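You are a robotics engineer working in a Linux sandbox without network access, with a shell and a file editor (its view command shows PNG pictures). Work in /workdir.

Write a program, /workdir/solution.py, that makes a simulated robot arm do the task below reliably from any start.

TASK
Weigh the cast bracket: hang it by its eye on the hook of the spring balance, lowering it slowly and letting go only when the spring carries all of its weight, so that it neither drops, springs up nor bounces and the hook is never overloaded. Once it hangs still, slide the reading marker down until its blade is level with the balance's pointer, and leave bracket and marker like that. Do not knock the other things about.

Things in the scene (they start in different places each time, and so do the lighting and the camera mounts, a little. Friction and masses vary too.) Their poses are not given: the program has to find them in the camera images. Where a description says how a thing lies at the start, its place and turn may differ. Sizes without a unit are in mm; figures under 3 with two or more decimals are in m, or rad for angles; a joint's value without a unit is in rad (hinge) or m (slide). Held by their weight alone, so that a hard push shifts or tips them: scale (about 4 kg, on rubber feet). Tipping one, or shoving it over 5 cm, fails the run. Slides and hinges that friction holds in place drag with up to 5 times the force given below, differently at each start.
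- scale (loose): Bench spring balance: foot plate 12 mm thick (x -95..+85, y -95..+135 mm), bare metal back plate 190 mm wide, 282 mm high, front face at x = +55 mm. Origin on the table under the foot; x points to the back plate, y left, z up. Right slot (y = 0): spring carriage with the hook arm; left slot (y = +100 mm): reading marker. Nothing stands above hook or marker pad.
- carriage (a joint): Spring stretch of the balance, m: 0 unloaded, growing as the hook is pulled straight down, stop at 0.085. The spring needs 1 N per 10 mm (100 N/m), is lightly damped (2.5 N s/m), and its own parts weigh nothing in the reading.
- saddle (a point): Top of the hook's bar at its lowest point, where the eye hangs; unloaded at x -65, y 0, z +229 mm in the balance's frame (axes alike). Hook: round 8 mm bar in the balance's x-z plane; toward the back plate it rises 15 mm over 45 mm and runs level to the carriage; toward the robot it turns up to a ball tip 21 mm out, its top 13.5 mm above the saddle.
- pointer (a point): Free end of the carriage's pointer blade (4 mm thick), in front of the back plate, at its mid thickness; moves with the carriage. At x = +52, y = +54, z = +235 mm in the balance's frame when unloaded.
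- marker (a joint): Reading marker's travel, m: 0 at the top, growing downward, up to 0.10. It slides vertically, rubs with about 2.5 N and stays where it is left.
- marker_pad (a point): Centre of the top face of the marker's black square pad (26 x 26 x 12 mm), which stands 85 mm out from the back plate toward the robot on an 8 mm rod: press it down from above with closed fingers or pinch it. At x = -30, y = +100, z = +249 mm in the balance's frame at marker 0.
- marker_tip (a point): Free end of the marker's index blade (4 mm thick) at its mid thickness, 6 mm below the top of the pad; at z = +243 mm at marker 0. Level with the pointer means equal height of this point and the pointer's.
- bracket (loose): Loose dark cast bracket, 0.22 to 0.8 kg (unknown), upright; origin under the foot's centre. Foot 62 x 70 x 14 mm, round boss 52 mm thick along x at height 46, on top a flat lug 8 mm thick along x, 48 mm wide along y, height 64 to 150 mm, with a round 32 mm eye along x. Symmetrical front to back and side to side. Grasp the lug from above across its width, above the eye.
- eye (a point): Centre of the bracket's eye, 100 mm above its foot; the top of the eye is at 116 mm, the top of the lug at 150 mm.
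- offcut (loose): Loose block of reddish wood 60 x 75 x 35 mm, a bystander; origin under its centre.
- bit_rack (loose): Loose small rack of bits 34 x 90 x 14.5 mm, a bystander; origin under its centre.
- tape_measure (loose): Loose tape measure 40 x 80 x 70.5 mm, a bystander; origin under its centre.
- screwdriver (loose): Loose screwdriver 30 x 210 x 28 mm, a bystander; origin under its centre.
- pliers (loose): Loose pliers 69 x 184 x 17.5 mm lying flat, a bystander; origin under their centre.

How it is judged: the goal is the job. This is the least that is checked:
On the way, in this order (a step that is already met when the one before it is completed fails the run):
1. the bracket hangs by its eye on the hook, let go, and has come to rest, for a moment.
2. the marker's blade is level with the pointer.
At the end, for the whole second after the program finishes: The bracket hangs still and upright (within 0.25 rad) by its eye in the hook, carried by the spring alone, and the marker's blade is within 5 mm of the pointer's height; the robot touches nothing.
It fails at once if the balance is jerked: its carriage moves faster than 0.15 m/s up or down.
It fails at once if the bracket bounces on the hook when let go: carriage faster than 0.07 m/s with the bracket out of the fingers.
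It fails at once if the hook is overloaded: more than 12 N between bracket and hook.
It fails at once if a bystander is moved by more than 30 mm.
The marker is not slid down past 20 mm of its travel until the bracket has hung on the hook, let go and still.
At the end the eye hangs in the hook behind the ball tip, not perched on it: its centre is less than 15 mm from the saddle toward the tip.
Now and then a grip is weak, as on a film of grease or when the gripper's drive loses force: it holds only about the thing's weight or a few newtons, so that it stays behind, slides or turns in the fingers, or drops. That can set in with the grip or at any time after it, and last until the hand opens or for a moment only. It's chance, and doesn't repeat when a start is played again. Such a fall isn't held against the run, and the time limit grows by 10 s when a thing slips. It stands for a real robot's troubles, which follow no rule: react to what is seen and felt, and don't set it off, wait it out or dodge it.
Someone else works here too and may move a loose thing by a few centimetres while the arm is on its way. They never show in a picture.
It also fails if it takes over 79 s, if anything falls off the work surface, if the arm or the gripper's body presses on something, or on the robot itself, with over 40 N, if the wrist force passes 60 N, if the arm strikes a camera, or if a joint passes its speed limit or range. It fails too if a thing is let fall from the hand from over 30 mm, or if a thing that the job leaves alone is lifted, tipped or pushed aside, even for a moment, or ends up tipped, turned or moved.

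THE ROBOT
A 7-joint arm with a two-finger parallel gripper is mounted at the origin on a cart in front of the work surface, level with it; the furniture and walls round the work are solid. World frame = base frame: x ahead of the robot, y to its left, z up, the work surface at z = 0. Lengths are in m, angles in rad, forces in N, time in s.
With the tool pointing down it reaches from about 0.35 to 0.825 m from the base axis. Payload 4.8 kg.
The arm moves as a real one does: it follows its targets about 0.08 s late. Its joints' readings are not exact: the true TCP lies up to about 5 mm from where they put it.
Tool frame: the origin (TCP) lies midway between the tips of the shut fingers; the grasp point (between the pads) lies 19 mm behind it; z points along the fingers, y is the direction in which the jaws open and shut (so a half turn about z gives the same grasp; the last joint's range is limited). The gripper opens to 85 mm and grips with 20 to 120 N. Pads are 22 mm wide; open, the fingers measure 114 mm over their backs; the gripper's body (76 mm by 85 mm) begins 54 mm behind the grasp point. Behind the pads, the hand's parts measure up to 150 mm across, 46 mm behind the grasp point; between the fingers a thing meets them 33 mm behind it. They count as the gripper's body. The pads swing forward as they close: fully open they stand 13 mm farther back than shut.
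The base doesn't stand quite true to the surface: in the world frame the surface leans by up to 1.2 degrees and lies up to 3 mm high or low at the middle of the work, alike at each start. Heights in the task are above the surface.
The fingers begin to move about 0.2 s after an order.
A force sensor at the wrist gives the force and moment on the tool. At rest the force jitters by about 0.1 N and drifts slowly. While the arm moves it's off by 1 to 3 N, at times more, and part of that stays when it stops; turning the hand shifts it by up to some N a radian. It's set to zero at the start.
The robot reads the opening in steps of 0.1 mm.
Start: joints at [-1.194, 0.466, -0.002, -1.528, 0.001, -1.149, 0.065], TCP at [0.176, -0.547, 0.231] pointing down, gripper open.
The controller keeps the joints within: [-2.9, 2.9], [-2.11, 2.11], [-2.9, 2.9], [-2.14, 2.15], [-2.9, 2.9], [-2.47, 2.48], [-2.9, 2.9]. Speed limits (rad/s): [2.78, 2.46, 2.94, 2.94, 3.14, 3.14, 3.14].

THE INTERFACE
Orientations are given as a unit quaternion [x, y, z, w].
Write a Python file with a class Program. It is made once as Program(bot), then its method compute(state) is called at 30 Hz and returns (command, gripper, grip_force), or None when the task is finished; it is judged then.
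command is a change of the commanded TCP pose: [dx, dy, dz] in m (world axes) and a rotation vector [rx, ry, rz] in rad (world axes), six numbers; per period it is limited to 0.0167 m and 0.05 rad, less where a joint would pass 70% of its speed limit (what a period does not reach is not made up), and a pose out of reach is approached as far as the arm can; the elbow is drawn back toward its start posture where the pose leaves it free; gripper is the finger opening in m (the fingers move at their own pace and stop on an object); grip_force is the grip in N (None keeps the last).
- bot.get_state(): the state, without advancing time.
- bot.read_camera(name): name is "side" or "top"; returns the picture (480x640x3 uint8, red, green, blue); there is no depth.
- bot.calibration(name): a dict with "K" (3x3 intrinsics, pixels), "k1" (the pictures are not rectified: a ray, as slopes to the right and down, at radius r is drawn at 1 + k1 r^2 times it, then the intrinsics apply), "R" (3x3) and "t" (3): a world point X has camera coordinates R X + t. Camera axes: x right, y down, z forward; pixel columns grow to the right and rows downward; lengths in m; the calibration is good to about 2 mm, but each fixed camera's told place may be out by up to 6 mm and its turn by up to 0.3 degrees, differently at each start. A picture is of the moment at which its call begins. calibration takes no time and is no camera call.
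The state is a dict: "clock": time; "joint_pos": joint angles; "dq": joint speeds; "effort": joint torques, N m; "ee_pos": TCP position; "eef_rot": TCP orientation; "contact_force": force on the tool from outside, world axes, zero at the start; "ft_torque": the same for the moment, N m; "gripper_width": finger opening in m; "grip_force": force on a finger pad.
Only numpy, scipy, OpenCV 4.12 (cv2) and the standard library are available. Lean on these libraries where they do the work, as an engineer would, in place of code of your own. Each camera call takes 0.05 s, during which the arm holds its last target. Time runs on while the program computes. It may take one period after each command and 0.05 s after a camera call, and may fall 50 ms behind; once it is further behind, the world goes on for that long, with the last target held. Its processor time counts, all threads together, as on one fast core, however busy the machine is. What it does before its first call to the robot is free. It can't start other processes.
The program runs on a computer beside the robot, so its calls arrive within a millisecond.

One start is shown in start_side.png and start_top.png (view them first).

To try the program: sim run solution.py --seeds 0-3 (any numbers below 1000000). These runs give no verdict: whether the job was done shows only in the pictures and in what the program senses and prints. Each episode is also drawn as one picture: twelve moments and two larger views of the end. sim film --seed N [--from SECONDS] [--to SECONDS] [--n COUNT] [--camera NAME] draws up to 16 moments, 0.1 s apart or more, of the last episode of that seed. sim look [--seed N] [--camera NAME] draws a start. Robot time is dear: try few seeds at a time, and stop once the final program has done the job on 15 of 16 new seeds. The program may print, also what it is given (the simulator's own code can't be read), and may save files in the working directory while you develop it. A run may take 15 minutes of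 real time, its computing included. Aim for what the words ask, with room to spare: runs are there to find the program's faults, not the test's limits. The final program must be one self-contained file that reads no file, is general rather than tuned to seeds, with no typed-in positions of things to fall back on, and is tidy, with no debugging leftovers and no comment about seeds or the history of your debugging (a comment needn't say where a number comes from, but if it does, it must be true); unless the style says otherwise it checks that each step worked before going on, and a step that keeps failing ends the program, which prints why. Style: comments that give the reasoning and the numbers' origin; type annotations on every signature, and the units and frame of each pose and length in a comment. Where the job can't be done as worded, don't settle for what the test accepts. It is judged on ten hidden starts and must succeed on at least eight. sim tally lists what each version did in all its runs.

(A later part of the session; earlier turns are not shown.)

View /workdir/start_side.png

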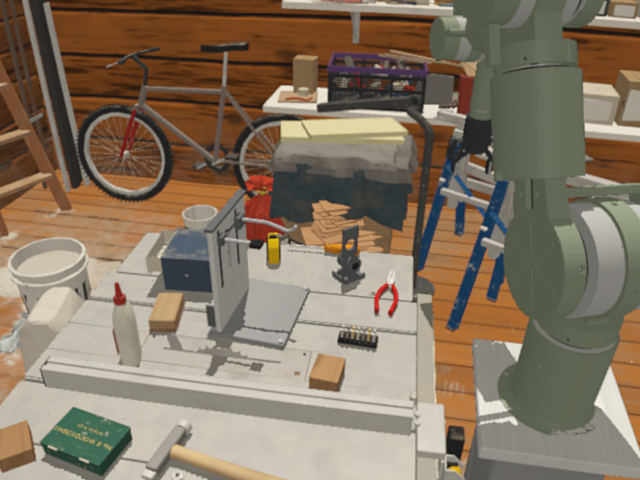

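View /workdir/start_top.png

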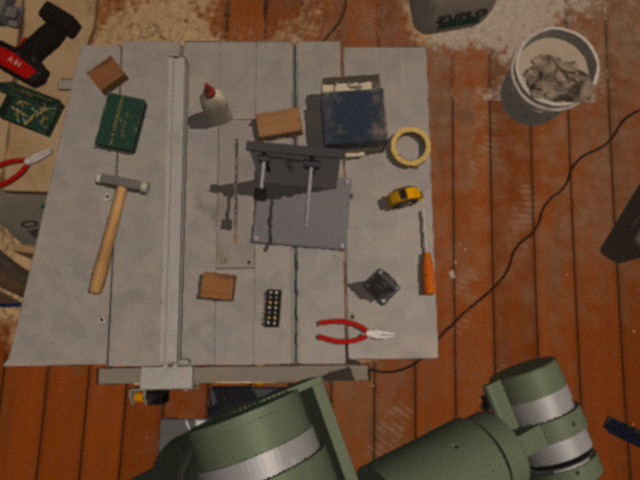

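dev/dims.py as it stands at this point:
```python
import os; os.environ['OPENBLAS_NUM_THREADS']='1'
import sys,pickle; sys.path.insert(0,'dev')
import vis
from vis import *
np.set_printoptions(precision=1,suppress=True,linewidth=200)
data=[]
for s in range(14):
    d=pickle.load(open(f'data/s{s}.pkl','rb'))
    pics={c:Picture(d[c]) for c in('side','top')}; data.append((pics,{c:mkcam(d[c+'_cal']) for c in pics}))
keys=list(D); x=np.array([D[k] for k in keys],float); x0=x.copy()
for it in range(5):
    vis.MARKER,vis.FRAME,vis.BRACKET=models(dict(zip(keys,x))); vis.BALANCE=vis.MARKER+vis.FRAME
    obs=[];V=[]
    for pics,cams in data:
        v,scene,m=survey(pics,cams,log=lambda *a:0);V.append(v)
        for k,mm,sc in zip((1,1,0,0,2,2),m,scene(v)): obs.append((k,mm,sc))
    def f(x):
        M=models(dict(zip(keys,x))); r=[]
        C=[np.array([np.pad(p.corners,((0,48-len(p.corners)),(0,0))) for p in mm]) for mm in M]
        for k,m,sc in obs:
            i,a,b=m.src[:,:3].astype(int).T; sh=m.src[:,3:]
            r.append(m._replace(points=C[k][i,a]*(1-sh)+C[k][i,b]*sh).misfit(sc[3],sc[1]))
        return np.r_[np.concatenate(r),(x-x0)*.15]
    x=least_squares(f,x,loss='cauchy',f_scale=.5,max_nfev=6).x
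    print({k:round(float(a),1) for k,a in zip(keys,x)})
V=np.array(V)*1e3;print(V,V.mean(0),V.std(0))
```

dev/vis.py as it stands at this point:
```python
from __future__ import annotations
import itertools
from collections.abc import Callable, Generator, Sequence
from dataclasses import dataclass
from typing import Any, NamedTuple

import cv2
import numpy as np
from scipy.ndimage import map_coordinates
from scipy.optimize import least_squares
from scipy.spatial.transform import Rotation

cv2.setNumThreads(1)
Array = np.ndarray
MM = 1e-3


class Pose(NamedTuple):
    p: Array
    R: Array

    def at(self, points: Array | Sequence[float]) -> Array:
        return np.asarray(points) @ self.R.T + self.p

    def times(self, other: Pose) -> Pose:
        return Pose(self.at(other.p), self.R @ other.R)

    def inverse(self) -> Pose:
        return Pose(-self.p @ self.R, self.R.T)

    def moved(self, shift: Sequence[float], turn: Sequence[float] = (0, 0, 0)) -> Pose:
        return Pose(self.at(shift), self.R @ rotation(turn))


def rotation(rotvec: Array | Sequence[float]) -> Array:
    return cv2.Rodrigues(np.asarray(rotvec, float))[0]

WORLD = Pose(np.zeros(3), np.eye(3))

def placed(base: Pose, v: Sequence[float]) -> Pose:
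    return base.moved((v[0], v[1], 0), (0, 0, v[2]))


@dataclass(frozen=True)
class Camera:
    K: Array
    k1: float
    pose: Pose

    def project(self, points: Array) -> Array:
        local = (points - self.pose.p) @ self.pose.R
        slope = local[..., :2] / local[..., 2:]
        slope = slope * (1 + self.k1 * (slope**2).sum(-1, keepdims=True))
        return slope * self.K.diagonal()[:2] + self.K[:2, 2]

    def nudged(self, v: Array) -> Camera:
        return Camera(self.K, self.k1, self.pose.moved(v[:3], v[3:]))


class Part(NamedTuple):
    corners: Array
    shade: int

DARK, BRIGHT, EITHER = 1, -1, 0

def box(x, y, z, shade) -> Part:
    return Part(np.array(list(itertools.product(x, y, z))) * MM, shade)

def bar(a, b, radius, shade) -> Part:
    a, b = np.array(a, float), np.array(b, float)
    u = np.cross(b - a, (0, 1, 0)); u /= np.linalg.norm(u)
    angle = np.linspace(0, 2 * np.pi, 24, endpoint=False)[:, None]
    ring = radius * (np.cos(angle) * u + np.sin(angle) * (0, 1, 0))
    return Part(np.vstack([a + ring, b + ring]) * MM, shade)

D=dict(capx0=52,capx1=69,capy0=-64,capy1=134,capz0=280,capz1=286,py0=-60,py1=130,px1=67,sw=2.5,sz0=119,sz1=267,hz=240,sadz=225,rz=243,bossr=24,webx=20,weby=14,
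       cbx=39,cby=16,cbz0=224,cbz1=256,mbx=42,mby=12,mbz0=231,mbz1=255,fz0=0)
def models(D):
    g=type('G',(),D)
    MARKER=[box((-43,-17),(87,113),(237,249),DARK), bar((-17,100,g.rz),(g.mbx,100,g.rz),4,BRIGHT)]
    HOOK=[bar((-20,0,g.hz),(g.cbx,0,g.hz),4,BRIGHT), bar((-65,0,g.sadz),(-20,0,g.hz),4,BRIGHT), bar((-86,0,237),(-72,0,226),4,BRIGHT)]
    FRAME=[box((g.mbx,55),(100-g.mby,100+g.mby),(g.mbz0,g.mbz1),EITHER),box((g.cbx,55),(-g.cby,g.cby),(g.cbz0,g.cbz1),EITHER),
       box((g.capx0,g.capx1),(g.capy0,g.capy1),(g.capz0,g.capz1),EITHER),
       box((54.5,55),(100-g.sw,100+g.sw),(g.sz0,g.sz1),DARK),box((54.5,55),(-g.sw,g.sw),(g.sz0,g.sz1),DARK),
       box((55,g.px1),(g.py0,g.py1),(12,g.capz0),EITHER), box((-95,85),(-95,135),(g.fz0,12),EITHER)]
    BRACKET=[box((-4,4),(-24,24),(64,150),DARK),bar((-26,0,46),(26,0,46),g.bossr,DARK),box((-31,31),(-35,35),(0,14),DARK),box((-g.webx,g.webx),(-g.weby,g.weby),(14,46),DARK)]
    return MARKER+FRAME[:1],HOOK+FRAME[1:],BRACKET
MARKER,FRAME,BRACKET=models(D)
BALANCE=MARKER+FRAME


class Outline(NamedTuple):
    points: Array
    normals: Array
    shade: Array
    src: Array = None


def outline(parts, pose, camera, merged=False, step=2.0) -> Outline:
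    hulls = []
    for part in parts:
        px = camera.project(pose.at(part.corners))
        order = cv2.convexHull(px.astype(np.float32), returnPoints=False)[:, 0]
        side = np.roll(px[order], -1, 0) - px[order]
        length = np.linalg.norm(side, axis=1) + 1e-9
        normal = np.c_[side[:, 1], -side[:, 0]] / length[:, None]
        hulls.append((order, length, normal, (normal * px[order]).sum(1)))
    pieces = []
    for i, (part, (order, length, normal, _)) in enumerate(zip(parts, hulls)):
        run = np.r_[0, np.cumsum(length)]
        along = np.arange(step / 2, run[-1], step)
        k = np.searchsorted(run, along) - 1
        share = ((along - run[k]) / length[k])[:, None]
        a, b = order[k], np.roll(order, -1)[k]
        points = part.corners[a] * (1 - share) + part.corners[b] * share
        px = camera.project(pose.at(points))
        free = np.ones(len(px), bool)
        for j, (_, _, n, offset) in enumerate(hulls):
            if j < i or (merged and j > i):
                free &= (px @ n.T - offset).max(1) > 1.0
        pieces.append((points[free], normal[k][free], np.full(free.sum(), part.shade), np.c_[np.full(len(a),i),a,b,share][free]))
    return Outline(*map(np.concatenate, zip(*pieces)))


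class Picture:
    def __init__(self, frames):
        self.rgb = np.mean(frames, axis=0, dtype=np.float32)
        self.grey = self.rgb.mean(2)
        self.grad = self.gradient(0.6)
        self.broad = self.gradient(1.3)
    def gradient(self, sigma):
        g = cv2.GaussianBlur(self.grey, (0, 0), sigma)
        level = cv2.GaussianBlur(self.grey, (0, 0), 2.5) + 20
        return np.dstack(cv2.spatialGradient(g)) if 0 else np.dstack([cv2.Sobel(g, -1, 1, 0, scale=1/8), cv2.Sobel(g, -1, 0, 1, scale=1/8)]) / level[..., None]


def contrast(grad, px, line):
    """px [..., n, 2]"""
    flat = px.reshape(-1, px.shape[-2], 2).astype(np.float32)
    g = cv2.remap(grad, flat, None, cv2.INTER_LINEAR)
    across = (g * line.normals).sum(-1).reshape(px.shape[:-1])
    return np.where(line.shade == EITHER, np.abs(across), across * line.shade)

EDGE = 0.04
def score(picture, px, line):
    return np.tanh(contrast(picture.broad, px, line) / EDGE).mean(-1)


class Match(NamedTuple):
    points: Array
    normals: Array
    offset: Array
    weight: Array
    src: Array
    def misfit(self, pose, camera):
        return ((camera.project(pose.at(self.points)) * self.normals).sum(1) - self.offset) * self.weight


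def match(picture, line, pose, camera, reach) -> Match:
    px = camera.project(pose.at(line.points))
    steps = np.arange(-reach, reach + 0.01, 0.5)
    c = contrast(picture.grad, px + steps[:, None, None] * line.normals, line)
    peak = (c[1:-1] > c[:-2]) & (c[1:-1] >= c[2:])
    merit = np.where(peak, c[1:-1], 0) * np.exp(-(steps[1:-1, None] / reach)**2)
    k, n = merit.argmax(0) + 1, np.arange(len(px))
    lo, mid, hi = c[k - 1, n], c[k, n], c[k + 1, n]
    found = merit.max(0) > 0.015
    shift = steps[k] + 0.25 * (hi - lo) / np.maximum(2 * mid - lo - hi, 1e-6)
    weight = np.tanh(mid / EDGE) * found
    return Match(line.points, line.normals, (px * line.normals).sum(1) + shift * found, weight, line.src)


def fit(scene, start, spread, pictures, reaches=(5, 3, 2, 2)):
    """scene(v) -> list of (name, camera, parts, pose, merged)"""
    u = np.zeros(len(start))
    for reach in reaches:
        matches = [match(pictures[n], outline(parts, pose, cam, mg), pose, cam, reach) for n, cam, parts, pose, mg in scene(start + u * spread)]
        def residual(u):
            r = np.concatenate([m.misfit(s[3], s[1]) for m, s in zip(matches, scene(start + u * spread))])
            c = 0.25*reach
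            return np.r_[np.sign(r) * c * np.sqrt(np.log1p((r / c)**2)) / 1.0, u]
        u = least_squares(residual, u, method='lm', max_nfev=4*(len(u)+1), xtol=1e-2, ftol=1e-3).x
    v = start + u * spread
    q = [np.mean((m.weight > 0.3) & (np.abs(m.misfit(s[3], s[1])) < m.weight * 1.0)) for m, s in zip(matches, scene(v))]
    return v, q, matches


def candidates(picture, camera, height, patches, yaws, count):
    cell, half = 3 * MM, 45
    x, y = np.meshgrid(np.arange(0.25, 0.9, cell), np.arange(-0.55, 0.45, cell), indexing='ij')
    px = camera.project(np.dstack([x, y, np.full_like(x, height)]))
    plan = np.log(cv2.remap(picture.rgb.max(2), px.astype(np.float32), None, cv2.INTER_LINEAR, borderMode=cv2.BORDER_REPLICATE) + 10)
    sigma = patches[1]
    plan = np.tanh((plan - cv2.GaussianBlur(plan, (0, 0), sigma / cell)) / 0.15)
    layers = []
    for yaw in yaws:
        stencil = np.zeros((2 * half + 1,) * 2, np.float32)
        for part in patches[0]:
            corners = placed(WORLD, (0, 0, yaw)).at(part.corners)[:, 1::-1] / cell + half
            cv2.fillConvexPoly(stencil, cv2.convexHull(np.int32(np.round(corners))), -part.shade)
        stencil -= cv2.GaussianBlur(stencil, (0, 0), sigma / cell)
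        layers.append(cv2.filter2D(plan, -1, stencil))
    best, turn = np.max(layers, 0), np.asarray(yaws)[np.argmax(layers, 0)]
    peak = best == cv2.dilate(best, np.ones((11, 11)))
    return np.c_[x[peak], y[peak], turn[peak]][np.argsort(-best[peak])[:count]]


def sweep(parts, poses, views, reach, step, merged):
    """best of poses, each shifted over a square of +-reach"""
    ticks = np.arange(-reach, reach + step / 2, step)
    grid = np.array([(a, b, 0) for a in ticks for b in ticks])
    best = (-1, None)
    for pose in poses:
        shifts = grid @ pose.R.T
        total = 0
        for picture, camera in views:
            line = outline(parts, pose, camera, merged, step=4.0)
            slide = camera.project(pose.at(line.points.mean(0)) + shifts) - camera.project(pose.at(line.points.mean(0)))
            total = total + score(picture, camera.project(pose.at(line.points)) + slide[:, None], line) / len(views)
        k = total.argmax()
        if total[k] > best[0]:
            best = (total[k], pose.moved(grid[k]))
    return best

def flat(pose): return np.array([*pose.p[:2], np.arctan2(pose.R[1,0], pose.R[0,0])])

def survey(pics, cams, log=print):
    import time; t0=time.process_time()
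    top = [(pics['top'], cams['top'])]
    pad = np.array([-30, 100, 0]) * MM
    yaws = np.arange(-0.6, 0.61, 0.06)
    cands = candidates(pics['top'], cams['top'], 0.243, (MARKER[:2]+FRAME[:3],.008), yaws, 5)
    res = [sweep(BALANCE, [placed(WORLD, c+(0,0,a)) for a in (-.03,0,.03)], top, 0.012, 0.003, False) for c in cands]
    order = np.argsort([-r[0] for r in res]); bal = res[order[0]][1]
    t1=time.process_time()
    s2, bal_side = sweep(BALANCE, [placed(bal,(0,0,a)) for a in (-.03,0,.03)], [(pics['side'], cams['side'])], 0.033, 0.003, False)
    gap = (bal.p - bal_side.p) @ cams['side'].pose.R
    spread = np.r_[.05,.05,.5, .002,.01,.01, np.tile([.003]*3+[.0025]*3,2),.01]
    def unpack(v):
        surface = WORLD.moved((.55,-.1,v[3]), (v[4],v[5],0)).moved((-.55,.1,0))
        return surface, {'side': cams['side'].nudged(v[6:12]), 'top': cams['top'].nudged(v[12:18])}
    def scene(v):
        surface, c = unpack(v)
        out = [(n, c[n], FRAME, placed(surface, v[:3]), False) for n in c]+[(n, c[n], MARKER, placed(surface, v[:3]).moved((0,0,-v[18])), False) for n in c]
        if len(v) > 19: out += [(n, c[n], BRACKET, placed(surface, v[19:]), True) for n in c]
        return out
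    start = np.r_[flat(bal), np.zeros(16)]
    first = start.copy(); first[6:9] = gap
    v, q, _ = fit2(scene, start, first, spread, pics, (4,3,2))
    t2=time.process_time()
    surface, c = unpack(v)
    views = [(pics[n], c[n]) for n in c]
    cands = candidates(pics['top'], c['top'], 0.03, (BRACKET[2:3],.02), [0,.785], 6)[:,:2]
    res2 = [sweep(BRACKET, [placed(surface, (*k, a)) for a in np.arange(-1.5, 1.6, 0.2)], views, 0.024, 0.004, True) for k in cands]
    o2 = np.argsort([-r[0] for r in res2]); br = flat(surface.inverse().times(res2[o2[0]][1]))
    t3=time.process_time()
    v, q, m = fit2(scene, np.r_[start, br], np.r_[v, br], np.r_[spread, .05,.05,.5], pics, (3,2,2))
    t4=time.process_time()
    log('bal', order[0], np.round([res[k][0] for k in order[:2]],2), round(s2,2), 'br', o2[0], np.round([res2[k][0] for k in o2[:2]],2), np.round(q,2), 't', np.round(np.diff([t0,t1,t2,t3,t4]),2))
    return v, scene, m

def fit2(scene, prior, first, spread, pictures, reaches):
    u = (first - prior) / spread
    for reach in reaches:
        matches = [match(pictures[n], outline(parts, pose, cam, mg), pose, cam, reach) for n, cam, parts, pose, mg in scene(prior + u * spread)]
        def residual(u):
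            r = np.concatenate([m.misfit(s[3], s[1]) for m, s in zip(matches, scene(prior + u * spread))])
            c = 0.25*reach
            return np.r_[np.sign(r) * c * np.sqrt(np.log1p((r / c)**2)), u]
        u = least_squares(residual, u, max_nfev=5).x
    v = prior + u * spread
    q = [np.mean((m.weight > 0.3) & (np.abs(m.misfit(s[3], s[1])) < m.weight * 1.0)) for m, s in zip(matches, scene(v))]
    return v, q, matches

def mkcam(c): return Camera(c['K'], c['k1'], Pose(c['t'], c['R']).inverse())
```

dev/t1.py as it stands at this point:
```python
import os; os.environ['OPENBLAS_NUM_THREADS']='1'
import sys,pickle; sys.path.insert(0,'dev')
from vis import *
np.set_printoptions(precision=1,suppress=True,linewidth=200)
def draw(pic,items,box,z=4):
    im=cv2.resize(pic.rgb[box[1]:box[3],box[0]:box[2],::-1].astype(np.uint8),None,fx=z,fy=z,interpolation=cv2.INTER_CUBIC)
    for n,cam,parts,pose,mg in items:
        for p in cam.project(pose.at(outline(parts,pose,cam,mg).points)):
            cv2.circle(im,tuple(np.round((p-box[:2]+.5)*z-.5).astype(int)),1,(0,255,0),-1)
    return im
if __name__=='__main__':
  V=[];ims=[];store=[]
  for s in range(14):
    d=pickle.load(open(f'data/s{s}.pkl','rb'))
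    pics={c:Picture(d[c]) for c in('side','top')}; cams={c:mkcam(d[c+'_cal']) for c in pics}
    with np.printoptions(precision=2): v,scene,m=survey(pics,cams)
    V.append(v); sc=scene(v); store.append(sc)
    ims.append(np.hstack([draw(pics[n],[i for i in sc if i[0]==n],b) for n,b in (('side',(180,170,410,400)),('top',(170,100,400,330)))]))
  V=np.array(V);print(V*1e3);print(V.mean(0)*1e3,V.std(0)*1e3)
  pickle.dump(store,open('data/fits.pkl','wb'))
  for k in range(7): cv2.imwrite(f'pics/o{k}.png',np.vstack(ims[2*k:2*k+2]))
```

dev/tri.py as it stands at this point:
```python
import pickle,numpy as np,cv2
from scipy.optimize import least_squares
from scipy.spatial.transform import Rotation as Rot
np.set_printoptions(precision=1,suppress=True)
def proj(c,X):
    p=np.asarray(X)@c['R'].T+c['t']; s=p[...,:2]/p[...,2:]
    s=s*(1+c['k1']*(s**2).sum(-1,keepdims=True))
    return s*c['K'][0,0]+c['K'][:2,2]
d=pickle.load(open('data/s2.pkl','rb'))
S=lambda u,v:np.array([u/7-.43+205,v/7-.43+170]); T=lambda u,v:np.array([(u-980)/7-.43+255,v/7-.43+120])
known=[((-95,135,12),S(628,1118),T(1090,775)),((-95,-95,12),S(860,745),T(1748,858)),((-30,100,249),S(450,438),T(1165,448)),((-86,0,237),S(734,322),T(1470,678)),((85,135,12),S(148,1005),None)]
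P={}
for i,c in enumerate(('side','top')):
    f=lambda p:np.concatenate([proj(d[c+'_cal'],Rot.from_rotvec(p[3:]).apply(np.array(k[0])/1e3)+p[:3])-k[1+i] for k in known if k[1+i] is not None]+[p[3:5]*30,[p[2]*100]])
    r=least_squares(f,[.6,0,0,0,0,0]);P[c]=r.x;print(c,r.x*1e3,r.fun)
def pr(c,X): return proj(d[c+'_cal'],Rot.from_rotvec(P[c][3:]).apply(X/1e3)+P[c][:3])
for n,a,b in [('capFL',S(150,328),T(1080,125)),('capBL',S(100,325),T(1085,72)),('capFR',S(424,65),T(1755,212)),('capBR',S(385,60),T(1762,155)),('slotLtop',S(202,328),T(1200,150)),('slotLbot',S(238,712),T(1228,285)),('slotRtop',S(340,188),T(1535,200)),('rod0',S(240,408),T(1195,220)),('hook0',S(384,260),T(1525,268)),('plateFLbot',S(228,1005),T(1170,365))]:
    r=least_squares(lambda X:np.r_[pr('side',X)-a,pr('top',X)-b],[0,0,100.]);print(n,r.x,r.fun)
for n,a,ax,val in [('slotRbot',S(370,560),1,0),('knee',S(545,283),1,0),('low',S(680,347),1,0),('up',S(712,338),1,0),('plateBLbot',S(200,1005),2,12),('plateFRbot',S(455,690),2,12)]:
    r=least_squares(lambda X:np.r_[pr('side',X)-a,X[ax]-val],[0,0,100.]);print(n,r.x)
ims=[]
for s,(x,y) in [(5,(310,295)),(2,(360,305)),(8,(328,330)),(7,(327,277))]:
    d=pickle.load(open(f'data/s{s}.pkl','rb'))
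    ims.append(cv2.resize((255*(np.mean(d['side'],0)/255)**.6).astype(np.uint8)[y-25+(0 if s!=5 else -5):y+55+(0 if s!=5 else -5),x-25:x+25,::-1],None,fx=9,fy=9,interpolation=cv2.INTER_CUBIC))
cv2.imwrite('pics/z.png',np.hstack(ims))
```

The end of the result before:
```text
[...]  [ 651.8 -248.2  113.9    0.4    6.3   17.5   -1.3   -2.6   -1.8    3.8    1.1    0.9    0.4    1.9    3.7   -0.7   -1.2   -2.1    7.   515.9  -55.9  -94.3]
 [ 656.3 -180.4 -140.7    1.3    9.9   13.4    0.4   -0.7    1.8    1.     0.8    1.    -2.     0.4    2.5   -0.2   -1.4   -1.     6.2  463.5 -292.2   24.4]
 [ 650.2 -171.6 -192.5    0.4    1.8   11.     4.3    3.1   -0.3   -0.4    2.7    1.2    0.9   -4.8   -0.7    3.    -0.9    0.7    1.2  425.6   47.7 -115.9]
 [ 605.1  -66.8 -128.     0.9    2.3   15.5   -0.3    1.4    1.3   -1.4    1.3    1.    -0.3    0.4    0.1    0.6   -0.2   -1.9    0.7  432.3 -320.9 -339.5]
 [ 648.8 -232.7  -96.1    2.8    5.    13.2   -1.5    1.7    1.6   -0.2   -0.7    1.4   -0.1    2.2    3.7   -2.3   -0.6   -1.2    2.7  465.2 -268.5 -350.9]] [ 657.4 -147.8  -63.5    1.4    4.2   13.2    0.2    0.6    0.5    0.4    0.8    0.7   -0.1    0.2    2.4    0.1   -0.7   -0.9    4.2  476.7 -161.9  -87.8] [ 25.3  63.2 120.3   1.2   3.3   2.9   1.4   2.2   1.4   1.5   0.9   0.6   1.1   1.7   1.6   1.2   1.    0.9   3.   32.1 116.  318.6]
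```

```bash
cd /workdir; python3 - <<'E'
s=open('dev/vis.py').read()
s=s.replace("u = least_squares(residual, u, max_nfev=5).x","u = least_squares(residual, u, method='lm', ftol=1e-3).x")
s=s.replace("       box((54.5,55),(100-g.sw,100+g.sw),(g.sz0,g.sz1),DARK),box((54.5,55),(-g.sw,g.sw),(g.sz0,g.sz1),DARK),\n","")
a=s.index("D=dict(");b=s.index("def models")
s=s[:a]+"D=dict(capx0=53,capx1=70,capy0=-64,capy1=134,capz0=279,capz1=283,py0=-59,py1=129,px1=67,hz=240,sadz=226,rz=243,bossr=20,webx=20,weby=14,cbx=38,cby=15,cbz0=222,cbz1=254,mbx=40,mby=12,mbz0=232,mbz1=252,fz0=0)\n"+s[b:]
open('dev/vis.py','w').write(s)
E
python3 dev/t1.py; cat > dev/t2.py <<'E'
from t1 import *
F=pickle.load(open('data/fits.pkl','rb'))
rows=[]
for s in (5,2,7):
    d=pickle.load(open(f'data/s{s}.pkl','rb')); pic=Picture(d['side']); it=[i for i in F[s] if i[0]=='side']
    c=it[0][1].project(it[0][3].at([0,.05,.24])).astype(int); b=it[2][1].project(it[2][3].at([0,0,.07])).astype(int)
    rows.append(np.hstack([draw(pic,it,(c[0]-60,c[1]-45,c[0]+70,c[1]+45),7),draw(pic,it,(b[0]-30,b[1]-45,b[0]+30,b[1]+45),7)]))
cv2.imwrite('pics/z.png',np.vstack(rows))
E
python3 dev/t2.py
```

View /workdir/pics/z.png

```text
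bal 0 [0.73 0.33] 0.74 br 0 [0.93 0.57] [0.78 0.8  0.62 0.7  0.81 0.89] t [0.1  0.09 0.15 0.07]
bal 0 [0.77 0.48] 0.65 br 0 [0.95 0.51] [0.76 0.84 0.66 0.82 0.91 0.94] t [0.1  0.07 0.16 0.06]
bal 0 [0.8  0.37] 0.74 br 0 [0.93 0.52] [0.85 0.85 0.68 0.79 0.89 0.84] t [0.1  0.07 0.15 0.07]
bal 0 [0.8  0.33] 0.75 br 1 [0.98 0.57] [0.66 0.8  0.63 0.73 0.79 1.  ] t [0.1  0.05 0.15 0.13]
bal 0 [0.76 0.34] 0.68 br 1 [0.97 0.69] [0.8  0.86 0.68 0.62 0.91 0.96] t [0.1  0.07 0.16 0.06]
bal 0 [0.86 0.56] 0.71 br 1 [0.99 0.58] [0.81 0.87 0.75 0.8  0.76 1.  ] t [0.1  0.07 0.15 0.07]
bal 0 [0.76 0.35] 0.64 br 0 [0.94 0.59] [0.82 0.86 0.67 0.85 0.93 0.98] t [0.1  0.09 0.15 0.07]
bal 0 [0.8 0.4] 0.66 br 1 [0.97 0.67] [0.72 0.79 0.64 0.53 0.87 0.98] t [0.1  0.08 0.16 0.08]
bal 0 [0.84 0.37] 0.74 br 0 [0.97 0.56] [0.85 0.93 0.75 0.93 0.92 0.96] t [0.1  0.07 0.15 0.07]
bal 0 [0.83 0.36] 0.69 br 0 [0.97 0.61] [0.75 0.84 0.88 0.93 0.9  0.94] t [0.1  0.08 0.16 0.07]
bal 0 [0.76 0.32] 0.71 br 0 [0.93 0.46] [0.86 0.85 0.76 0.85 0.94 0.96] t [0.1  0.08 0.15 0.07]
bal 0 [0.79 0.38] 0.72 br 0 [0.81 0.47] [0.76 0.78 0.69 0.73 0.79 0.85] t [0.1  0.09 0.15 0.09]
bal 1 [0.79 0.35] 0.7 br 2 [0.91 0.55] [0.74 0.84 0.69 0.78 0.78 0.98] t [0.1  0.08 0.15 0.08]
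bal 0 [0.77 0.32] 0.77 br 0 [0.93 0.54] [0.85 0.89 0.7  0.86 0.76 1.  ] t [0.1  0.08 0.15 0.07]
[[ 686.6 -125.6 -196.1    1.2   -1.3   17.6   -2.1   -2.3    0.3    2.6    0.1   -0.1   -1.     3.     4.1   -0.6   -1.7   -1.5   -1.1  516.4 -301.2  226. ]
 [ 673.7  -58.   180.8    2.     8.7   17.3   -0.5    3.4    0.1   -0.6    0.3   -0.8    1.8    0.4    1.4    1.2   -0.3   -0.     7.   445.9 -156.   356.8]
 [ 662.1 -212.3 -165.2    0.2   12.1   10.5   -0.1   -2.     0.4    1.5    1.2    0.1   -1.3    0.7    1.8    0.6   -0.5   -1.3    6.5  444.9 -136.7 -333.4]
 [ 649.9 -113.    34.8    3.1    3.7    8.6   -1.     2.1    2.4   -0.2    1.2   -1.1   -0.7    1.7    3.7    0.6   -2.3   -1.     4.5  486.6 -205.  -139.6]
 [ 692.5 -164.4 -170.1    0.4    6.1   14.5    1.2   -0.4   -0.3    0.4    2.2    1.3   -0.3   -0.9    1.5    1.2    0.    -1.7    7.2  462.  -240.3 -263. ]
 [ 688.8 -137.8  -83.2    0.9    2.4    8.2    0.1    0.4    0.7   -0.6    1.9    1.5   -0.4    0.2    1.3    0.1   -0.2   -2.3    8.8  526.6  -53.2 -702. ]
 [ 662.3  -94.3  -47.1    3.3    5.8   10.3   -0.1    2.1    3.1    0.9    0.7   -0.4   -1.4    1.     3.9   -0.1   -3.5   -0.2    9.   482.8  -80.9  -84.6]
 [ 661.8  -45.8 -103.     2.7    4.7    8.3    0.1    1.2    2.5    0.1    1.     0.7   -1.6    0.7    3.6   -0.5   -2.    -1.     3.7  511.4 -207.7  620.7]
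 [ 607.5 -203.4  114.2    3.2    6.7   14.1   -0.6    4.2    2.1   -1.7    0.2    0.9    0.5    0.9    2.4   -0.7   -0.8   -0.9    1.4  493.4   15.3  -16.2]
 [ 651.3 -245.9  115.9    0.8    8.4   18.5   -1.5   -2.    -0.4    3.7    1.     0.5   -0.3    2.3    3.3   -0.6   -2.1   -1.9    7.7  515.7  -54.   -91.6]
 [ 655.6 -178.4 -139.1    1.6   11.7   13.3   -0.1   -0.2    2.8    1.     1.3    0.8   -2.4    1.     2.3   -0.2   -2.3   -1.5    6.7  463.2 -290.7   24.4]
 [ 650.3 -170.3 -191.7    0.6    4.3   10.5    4.2    3.5    0.2   -0.3    2.6    0.9    0.7   -4.7   -0.9    3.    -1.3    0.9    2.   425.7   48.7 -114. ]
 [ 604.5  -65.2 -127.7    1.1    4.7   15.9   -0.3    1.8    1.9   -1.3    1.3    1.1   -0.6    0.4   -0.1    0.4   -0.7   -2.     1.3  432.2 -319.9 -335.4]
 [ 648.4 -230.4  -93.3    3.1    6.5   13.4   -2.     2.1    2.8   -0.4   -0.5    1.    -0.8    2.7    3.3   -2.2   -1.5   -1.5    3.2  465.  -266.6 -343.8]]
[ 656.8 -146.1  -62.2    1.7    6.    12.9   -0.2    1.     1.3    0.4    1.     0.5   -0.6    0.7    2.3    0.2   -1.4   -1.1    4.9  476.5 -160.6  -85.4] [ 25.2  62.8 120.    1.1   3.4   3.4   1.5   2.1   1.2   1.4   0.8   0.8   1.    1.8   1.5   1.2   1.    0.9   3.   31.9 116.  317.8]
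```

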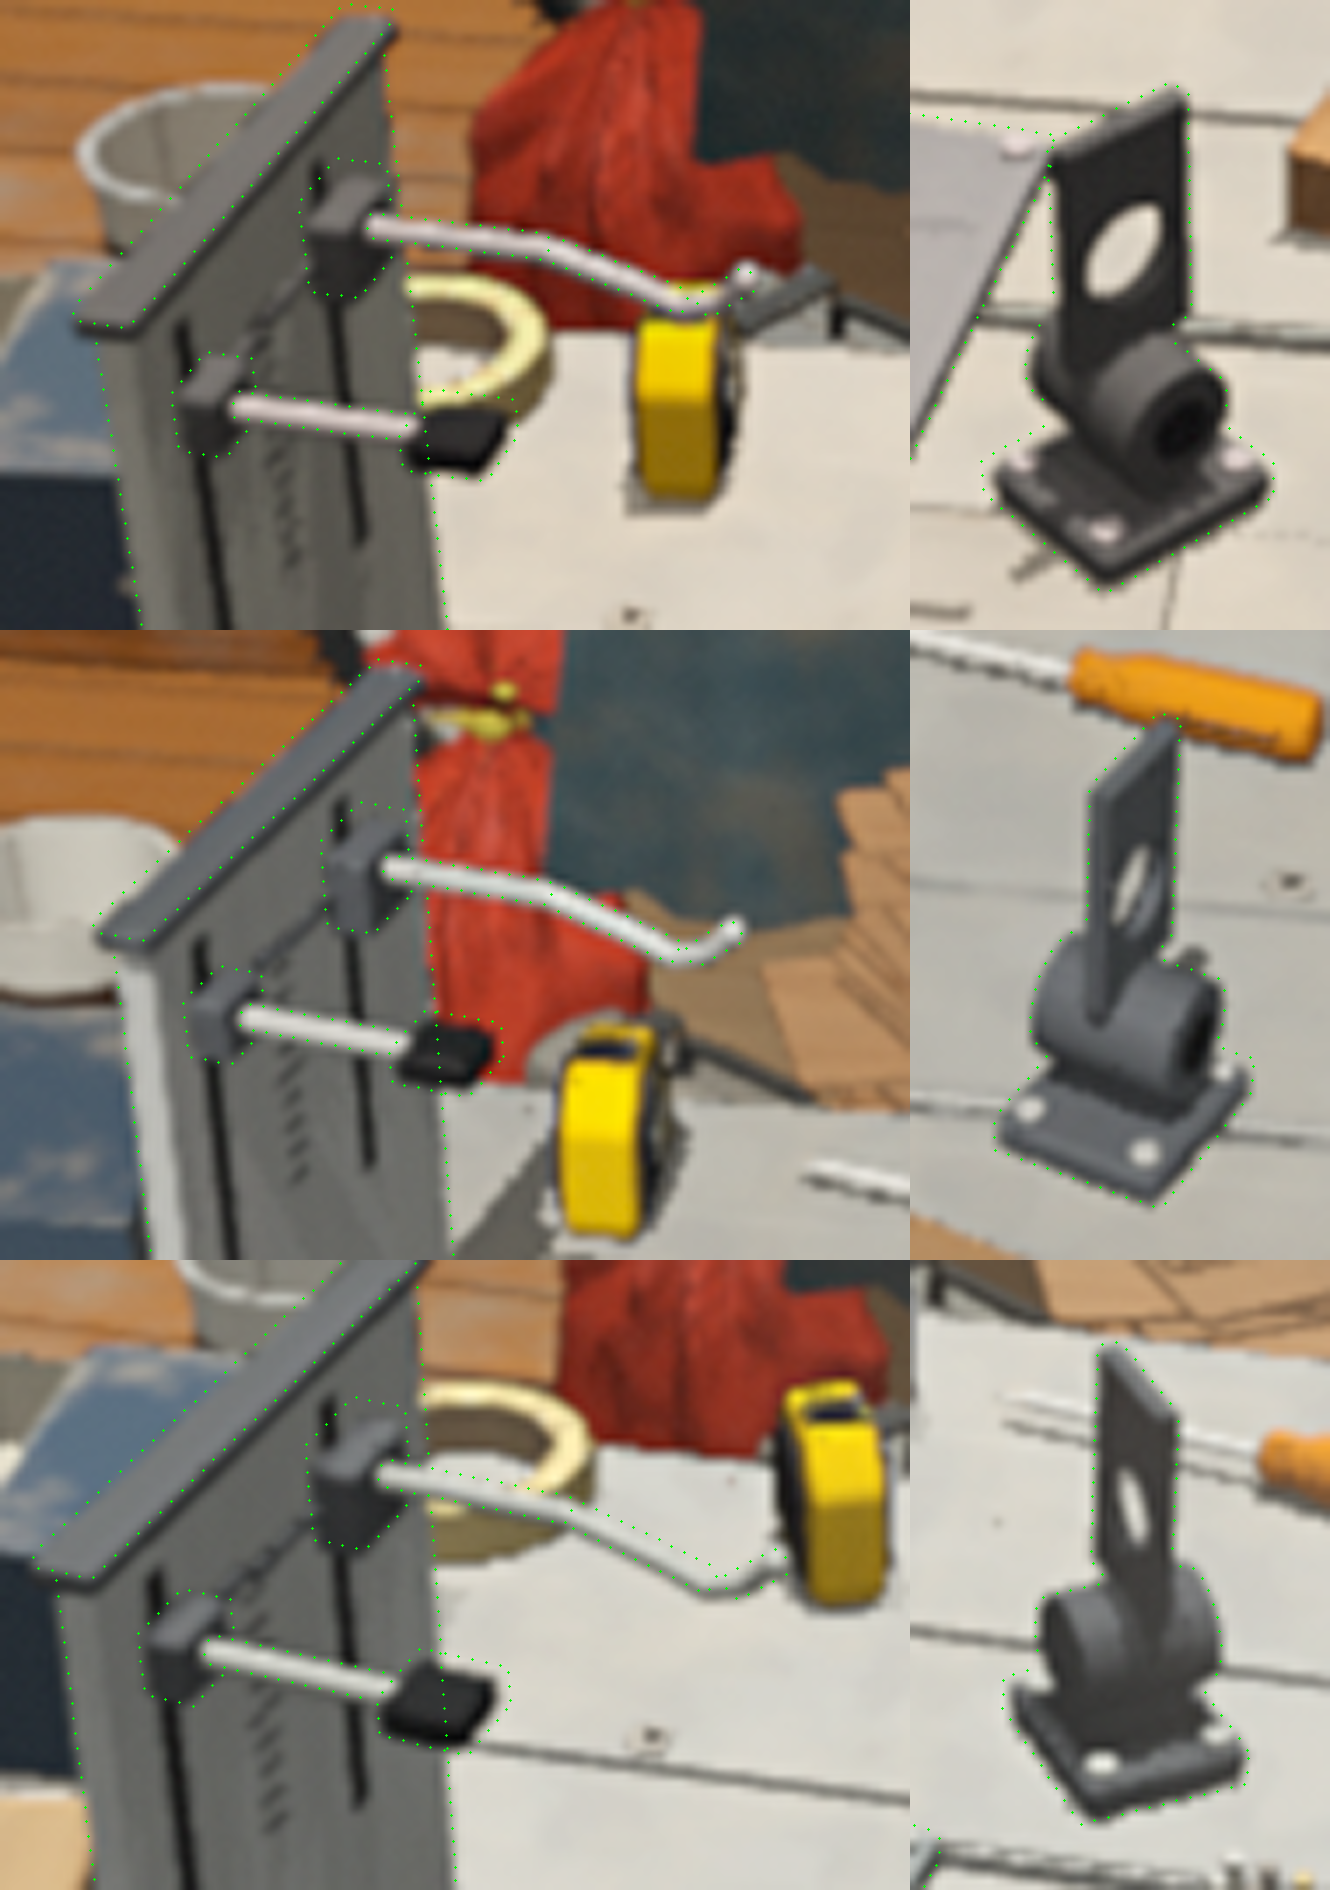

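```bash
cd /workdir; python3 - <<'E'
s=open('dev/vis.py').read()
s=s.replace('''def box(x, y, z, shade) -> Part:
    return Part(np.array(list(itertools.product(x, y, z))) * MM, shade)''','''def box(x, y, z, shade, bevel=0.0) -> Part:
    corners = np.array(list(itertools.product(x, y, z)), float)
    inward = np.sign(corners.mean(0) - corners) * bevel
    return Part(np.vstack([corners + inward * (1 - axis) for axis in np.eye(3)]) * MM, shade)''')
s=s.replace("(237,249),DARK)","(237,249),DARK,g.bp)").replace("(g.mbz0,g.mbz1),EITHER)","(g.mbz0,g.mbz1),DARK,2)").replace("(g.cbz0,g.cbz1),EITHER)","(g.cbz0,g.cbz1),DARK,2)").replace("(g.capz0,g.capz1),EITHER)","(g.capz0,g.capz1),EITHER,1.5)")
s=s.replace("(g.fz0,12),EITHER)","(g.fz0,12),EITHER,g.bf)").replace("(64,150),DARK)","(64,150),DARK,g.bl)").replace("(0,14),DARK)","(0,14),DARK,g.bb)").replace("(12,g.capz0),EITHER)","(10,g.capz0),EITHER,g.bpl)")
s=s.replace("cbz0=222,cbz1=254,mbx=40,mby=12,mbz0=232,mbz1=252,fz0=0","cbz0=222,cbz1=249,mbx=41,mby=11,mbz0=232,mbz1=251,fz0=0,bp=2.5,bf=2,bl=1,bb=2.5,bpl=1").replace("capz0=279,capz1=283","capz0=277,capz1=282")
open('dev/vis.py','w').write(s)
E
python3 dev/dims.py
```

```text
{'capx0': 52.8, 'capx1': 70.6, 'capy0': -64.4, 'capy1': 134.1, 'capz0': 277.7, 'capz1': 280.8, 'py0': -59.0, 'py1': 129.6, 'px1': 67.7, 'hz': 240.1, 'sadz': 226.5, 'rz': 243.4, 'bossr': 19.9, 'webx': 20.0, 'weby': 14.0, 'cbx': 37.8, 'cby': 16.6, 'cbz0': 219.4, 'cbz1': 247.8, 'mbx': 37.6, 'mby': 13.4, 'mbz0': 232.9, 'mbz1': 251.9, 'fz0': -0.9, 'bp': 4.5, 'bf': 1.9, 'bl': 1.9, 'bb': 3.1, 'bpl': 2.8}
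{'capx0': 52.7, 'capx1': 70.6, 'capy0': -64.6, 'capy1': 134.3, 'capz0': 278.1, 'capz1': 280.9, 'py0': -58.9, 'py1': 130.0, 'px1': 67.8, 'hz': 240.2, 'sadz': 226.5, 'rz': 243.8, 'bossr': 19.9, 'webx': 20.0, 'weby': 14.0, 'cbx': 37.9, 'cby': 16.9, 'cbz0': 219.6, 'cbz1': 247.7, 'mbx': 39.4, 'mby': 13.1, 'mbz0': 232.2, 'mbz1': 251.5, 'fz0': -1.6, 'bp': 4.4, 'bf': 2.1, 'bl': 2.2, 'bb': 3.1, 'bpl': 3.4}
{'capx0': 52.8, 'capx1': 70.4, 'capy0': -64.5, 'capy1': 134.4, 'capz0': 278.5, 'capz1': 280.8, 'py0': -58.9, 'py1': 130.3, 'px1': 68.1, 'hz': 240.2, 'sadz': 226.6, 'rz': 244.0, 'bossr': 19.8, 'webx': 20.0, 'weby': 14.0, 'cbx': 38.1, 'cby': 17.0, 'cbz0': 219.7, 'cbz1': 247.4, 'mbx': 39.5, 'mby': 13.3, 'mbz0': 232.5, 'mbz1': 251.0, 'fz0': -2.0, 'bp': 4.3, 'bf': 2.1, 'bl': 2.3, 'bb': 3.1, 'bpl': 3.7}
{'capx0': 52.8, 'capx1': 70.6, 'capy0': -64.5, 'capy1': 134.4, 'capz0': 278.3, 'capz1': 281.1, 'py0': -58.9, 'py1': 130.4, 'px1': 68.2, 'hz': 240.2, 'sadz': 226.6, 'rz': 244.2, 'bossr': 19.8, 'webx': 20.0, 'weby': 14.0, 'cbx': 38.1, 'cby': 17.0, 'cbz0': 219.8, 'cbz1': 247.2, 'mbx': 39.6, 'mby': 13.3, 'mbz0': 232.7, 'mbz1': 250.2, 'fz0': -2.3, 'bp': 4.3, 'bf': 2.2, 'bl': 2.3, 'bb': 3.0, 'bpl': 3.9}
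{'capx0': 52.8, 'capx1': 70.4, 'capy0': -64.5, 'capy1': 134.5, 'capz0': 278.7, 'capz1': 281.1, 'py0': -58.8, 'py1': 130.5, 'px1': 68.4, 'hz': 240.3, 'sadz': 226.6, 'rz': 244.3, 'bossr': 19.8, 'webx': 20.0, 'weby': 14.0, 'cbx': 38.2, 'cby': 17.0, 'cbz0': 219.8, 'cbz1': 247.1, 'mbx': 39.6, 'mby': 13.3, 'mbz0': 232.9, 'mbz1': 248.7, 'fz0': -2.6, 'bp': 4.3, 'bf': 2.3, 'bl': 2.4, 'bb': 2.9, 'bpl': 4.0}
[[ 686.6 -125.5 -198.9    1.6   -1.2   18.7   -1.7   -2.5    0.4    2.8   -0.6   -0.5   -1.3    2.9    5.2   -0.5   -1.8   -0.4    0.6  516.7 -300.5  223.7]
 [ 673.8  -58.6  179.5    2.3    6.5   17.3   -0.5    2.6    0.5   -1.2    0.2   -1.3    1.     0.7    2.7    1.5    0.2    0.2    8.6  446.  -155.9  379.9]
 [ 662.5 -212.8 -168.2    0.3   10.6   10.9    0.1   -2.7    0.4    1.5    0.6   -0.7   -1.7    0.7    2.7    1.1   -0.1   -0.3    7.5  445.3 -135.8 -370.6]
 [ 650.7 -113.5   32.9    3.2    2.    10.4   -0.8    1.5    2.6   -0.5    0.2   -2.2   -1.2    1.7    4.2    1.2   -1.9    0.5    5.4  487.5 -204.6 -159.7]
 [ 693.2 -164.4 -174.3    0.6    6.6   15.1    1.6   -0.6   -0.4    0.8    1.4    0.4   -0.4   -1.2    2.4    1.6   -0.    -0.1    8.5  462.7 -239.7 -288.6]
 [ 689.4 -136.7  -88.1    0.9    2.8    9.4   -0.     0.6    1.5   -0.5    0.7    0.2   -1.     0.4    0.7    0.5   -0.7   -0.8    9.7  526.9  -51.1 -709.8]
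 [ 662.4  -94.5  -50.9    3.9    3.3   12.4    0.2    1.3    3.9    0.5   -0.3   -1.7   -2.5    1.1    5.5    0.5   -3.2    1.5   10.6  483.4  -80.1  -92.7]
 [ 662.4  -46.2 -108.5    3.     3.     9.3    1.     0.5    3.    -0.1   -0.7    0.    -2.6    0.2    4.7   -0.6   -1.5    1.2    4.9  512.2 -206.6  649.1]
 [ 607.7 -204.6  113.3    2.9    3.7   15.5   -0.5    3.5    1.9   -2.    -0.1    0.7    0.4    0.9    2.5   -0.5   -0.2   -0.6    2.5  493.7   15.   -26.7]
 [ 651.3 -246.7  111.9    0.7    4.6   19.1   -1.6   -2.5   -0.4    3.5    0.9    0.3   -0.6    2.4    3.5   -0.4   -2.    -1.9    8.4  515.7  -53.4 -109.6]
 [ 656.3 -179.1 -143.4    1.6    9.7   14.2    0.4   -0.9    2.8    0.8    0.1   -0.2   -2.9    0.8    3.     0.2   -1.8    0.2    8.3  464.2 -290.7   17.6]
 [ 648.6 -169.4 -195.1    1.4    4.    14.6    4.7    3.3    1.1   -0.7    2.5    1.1   -0.2   -4.7    0.6    2.8   -1.4    1.2    3.2  425.    49.5 -128.9]
 [ 604.7  -65.3 -129.     1.9    4.2   15.3   -0.2    1.5    1.9   -0.9    0.9    0.1   -0.8    0.7    2.     0.7   -0.9   -1.     3.3  432.2 -318.9 -355.5]
 [ 648.8 -230.8  -97.8    3.3    5.9   14.1   -1.5    1.9    2.8   -0.2   -1.5    0.2   -0.9    2.4    4.    -1.9   -1.5    0.1    4.8  465.6 -266.  -373.3]] [ 657.  -146.3  -65.5    2.     4.7   14.     0.1    0.5    1.6    0.3    0.3   -0.3   -1.1    0.6    3.1    0.4   -1.2   -0.     6.2  476.9 -159.9  -96.1] [ 25.3  63.  120.7   1.1   2.9   3.1   1.6   2.    1.3   1.5   1.    0.9   1.1   1.8   1.5   1.1   0.9   0.9   2.9  32.1 116.  331.7]
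```

```bash
cd /workdir; python3 - <<'E'
s=open('dev/vis.py').read()
a=s.index("D=dict(");b=s.index("def models")
s=s[:a]+"D=dict(capx0=53,capx1=70.5,capy0=-64.5,capy1=134.5,capz0=278,capz1=281.5,py0=-59,py1=130,px1=68,hz=240,sadz=226,rz=243,bossr=20,webx=20,weby=14,cbx=38,cby=17,cbz0=220,cbz1=248,mbx=40,mby=13,mbz0=232,mbz1=251,fz0=0,bp=4,bf=2,bl=1.5,bb=3,bpl=2)\n"+s[b:]
open('dev/vis.py','w').write(s)
E
cat > dev/e1_body.py <<'E'

import pickle,time
DOWN=Pose(np.zeros(3),np.diag([1.,-1,-1]))
class Program:
    def __init__(s,bot):
        s.bot=bot; s.job=s.run(); s.width=.085; s.force=60; s.log=[]; s.tag=''; s.shots=[]
    def compute(s,state):
        s.state=state
        s.log.append((s.tag,state,getattr(s,'cmd',None),s.width))
        d=next(s.job,None)
        if d is None:
            pickle.dump((s.log,s.shots,s.v,s.cal),open('/workdir/data/e1.pkl','wb')); return None
        return d,s.width,s.force
    def tcp(s): return Pose(np.array(s.state['ee_pos']),Rotation.from_quat(s.state['eef_rot']).as_matrix())
    def step(s,g):
        d=np.r_[g.p-s.cmd.p,Rotation.from_matrix(g.R@s.cmd.R.T).as_rotvec()]; s.cmd=g
        yield d
    def wait(s,t):
        F=[]
        for _ in range(round(t*30)):
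            yield np.zeros(6); F.append(s.state['contact_force'])
        return np.mean(F,0)
    def move(s,g,v,guard=None):
        a=s.cmd; r=Rotation.from_matrix(g.R@a.R.T).as_rotvec()
        T=max(np.linalg.norm(g.p-a.p)/v,np.linalg.norm(r)/.8,.3); n=int(T*30)+1
        for i in range(1,n+1):
            u=.5-.5*np.cos(np.pi*i/n)
            yield from s.step(Pose(a.p+u*(g.p-a.p),rotation(u*r)@a.R))
            if guard and guard(): return False
        return True
    def dz(s,z,v): yield from s.move(Pose(s.cmd.p+(0,0,z),s.cmd.R),v)
    def shot(s):
        s.shots.append((s.tag,s.state,{c:[s.bot.read_camera(c)] for c in('side','top')}))
    def run(s):
        s.cmd=s.tcp(); s.cal={c:s.bot.calibration(c) for c in('side','top')}
        pics={c:Picture([s.bot.read_camera(c) for _ in range(2)]) for c in s.cal}
        v,scene,_=survey(pics,{c:mkcam(s.cal[c]) for c in s.cal}); sc=scene(v); s.v=v
        s.shots.append(('start',s.state,{c:[pics[c].rgb] for c in pics}))
        bal,br=sc[0][3],sc[4][3]
        yield from s.wait(.3)
        s.tag='go'; yield from s.move(br.moved((0,0,.2)).times(DOWN),.25); yield from s.wait(.5); s.shot()
        s.tag='down'; yield from s.move(br.moved((0,0,.116)).times(DOWN),.08); yield from s.wait(1); s.shot()
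        for z,vv in ((.008,.015),(-.008,.015),(.04,.02),(-.04,.02)):
            s.tag='dry'; yield from s.dz(z,vv); yield from s.wait(1)
        s.tag='close'; s.width=0; yield from s.wait(2); s.shot()
        for z,vv in ((.008,.015),(.008,.015),(-.008,.015)):
            s.tag='lift'; yield from s.dz(z,vv); yield from s.wait(1)
        s.shot()
        def eye(x,z): return bal.moved((x*MM,0,(z+16)*MM)).times(DOWN)
        s.tag='carry'; yield from s.move(Pose(np.r_[s.cmd.p[:2],eye(-115,234).p[2]],s.cmd.R),.1)
        yield from s.move(eye(-115,234),.1); yield from s.wait(1); s.shot()
        f0=yield from s.wait(.5)
        g=lambda: np.linalg.norm(s.state['contact_force']-f0)>5
        s.tag='thread'
        ok=yield from s.move(eye(-86,234),.015,g)
        if ok: ok=yield from s.move(eye(-66,226),.015,g)
        yield from s.wait(1); s.shot(); print('threaded',ok)
        if not ok: return
        s.tag='lower'
        for i in range(9):
            yield from s.dz(-.01,.015); f=yield from s.wait(.8); print(f-f0)
            if f[2]-f0[2]>2: break
        s.shot()
        for ax in (0,1):
          for d in (.002,.002,-.002,-.002,-.002,-.002,.002,.002):
            s.tag='side%d'%ax; yield from s.move(s.cmd.moved(np.eye(3)[ax]*d),.01); f=yield from s.wait(.5); print(ax,d,np.round(f-f0,2))
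        W=np.mean([l[1]['contact_force'][2] for l in s.log if l[0]=='close'][:3])-np.mean([l[1]['contact_force'][2] for l in s.log if l[0]=='lift'][35:45]); print('W',W)
        s.tag='final'; yield from s.dz(-(W-(f[2]-f0[2]))/100,.015); yield from s.wait(1); s.shot()
        s.tag='open'; w=s.state['gripper_width']; s.force=20
        yield from s.wait(1)
        for i in range(60):
            s.width=w-.003+i*.00012; yield from s.wait(1/30)
        s.width=.075; yield from s.wait(.5)
        s.tag='up'; yield from s.dz(.07,.08)
        for i in range(16):
            s.shot(); yield from s.wait(.1)
E
cat dev/vis.py dev/e1_body.py > dev/e1.py; sim run dev/e1.py --seeds 2
```

```text
seed 2: ran (58.94 s, 0.54 s of it while the program computed)
  peaks (forces smoothed over 0.04 s; joint_speed as a share of its limit): {'wrist_N': 25.96, 'joint_speed': 0.23}; upsets: ['bracket was moved 19 mm at 3.9 s']
  printed:
    bal 0 [0.72 0.36] 0.69 br 0 [0.92 0.56] [0.84 0.84 0.83 0.81 0.91 0.83] t [0.11 0.09 0.16 0.07]
    threaded True
    [ 0.09236185 -0.03665831 -0.02124644]
    [-0.09509601  0.12639236  1.1069298 ]
    [0.59313344 1.56743136 2.02260883]
    0 0.002 [-2.48  4.48  2.  ]
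    0 0.002 [-6.15  6.89  2.2 ]
    0 -0.002 [-6.05  6.85  2.19]
    0 -0.002 [-0.67  4.52  2.25]
    0 -0.002 [1.65 1.93 1.73]
    0 -0.002 [0.86 1.01 1.71]
    0 0.002 [-2.56  1.77  1.82]
    0 0.002 [ 0.46 -0.01  1.54]
    1 0.002 [1.95 8.75 1.56]
    1 0.002 [ 3.73 10.86  1.52]
    1 -0.002 [ 3.71 10.96  1.5 ]
    1 -0.002 [2.26 8.02 1.56]
    1 -0.002 [-0.76 -0.78  1.33]
    1 -0.002 [0.08 1.09 0.72]
    1 0.002 [-0.75  6.71  0.6 ]
    1 0.002 [ 1.31 10.79  0.87]
    W 0.0860567786142044
seed 2 drawn, picture: /workdir/pics/film_15_2.png
1 run
```

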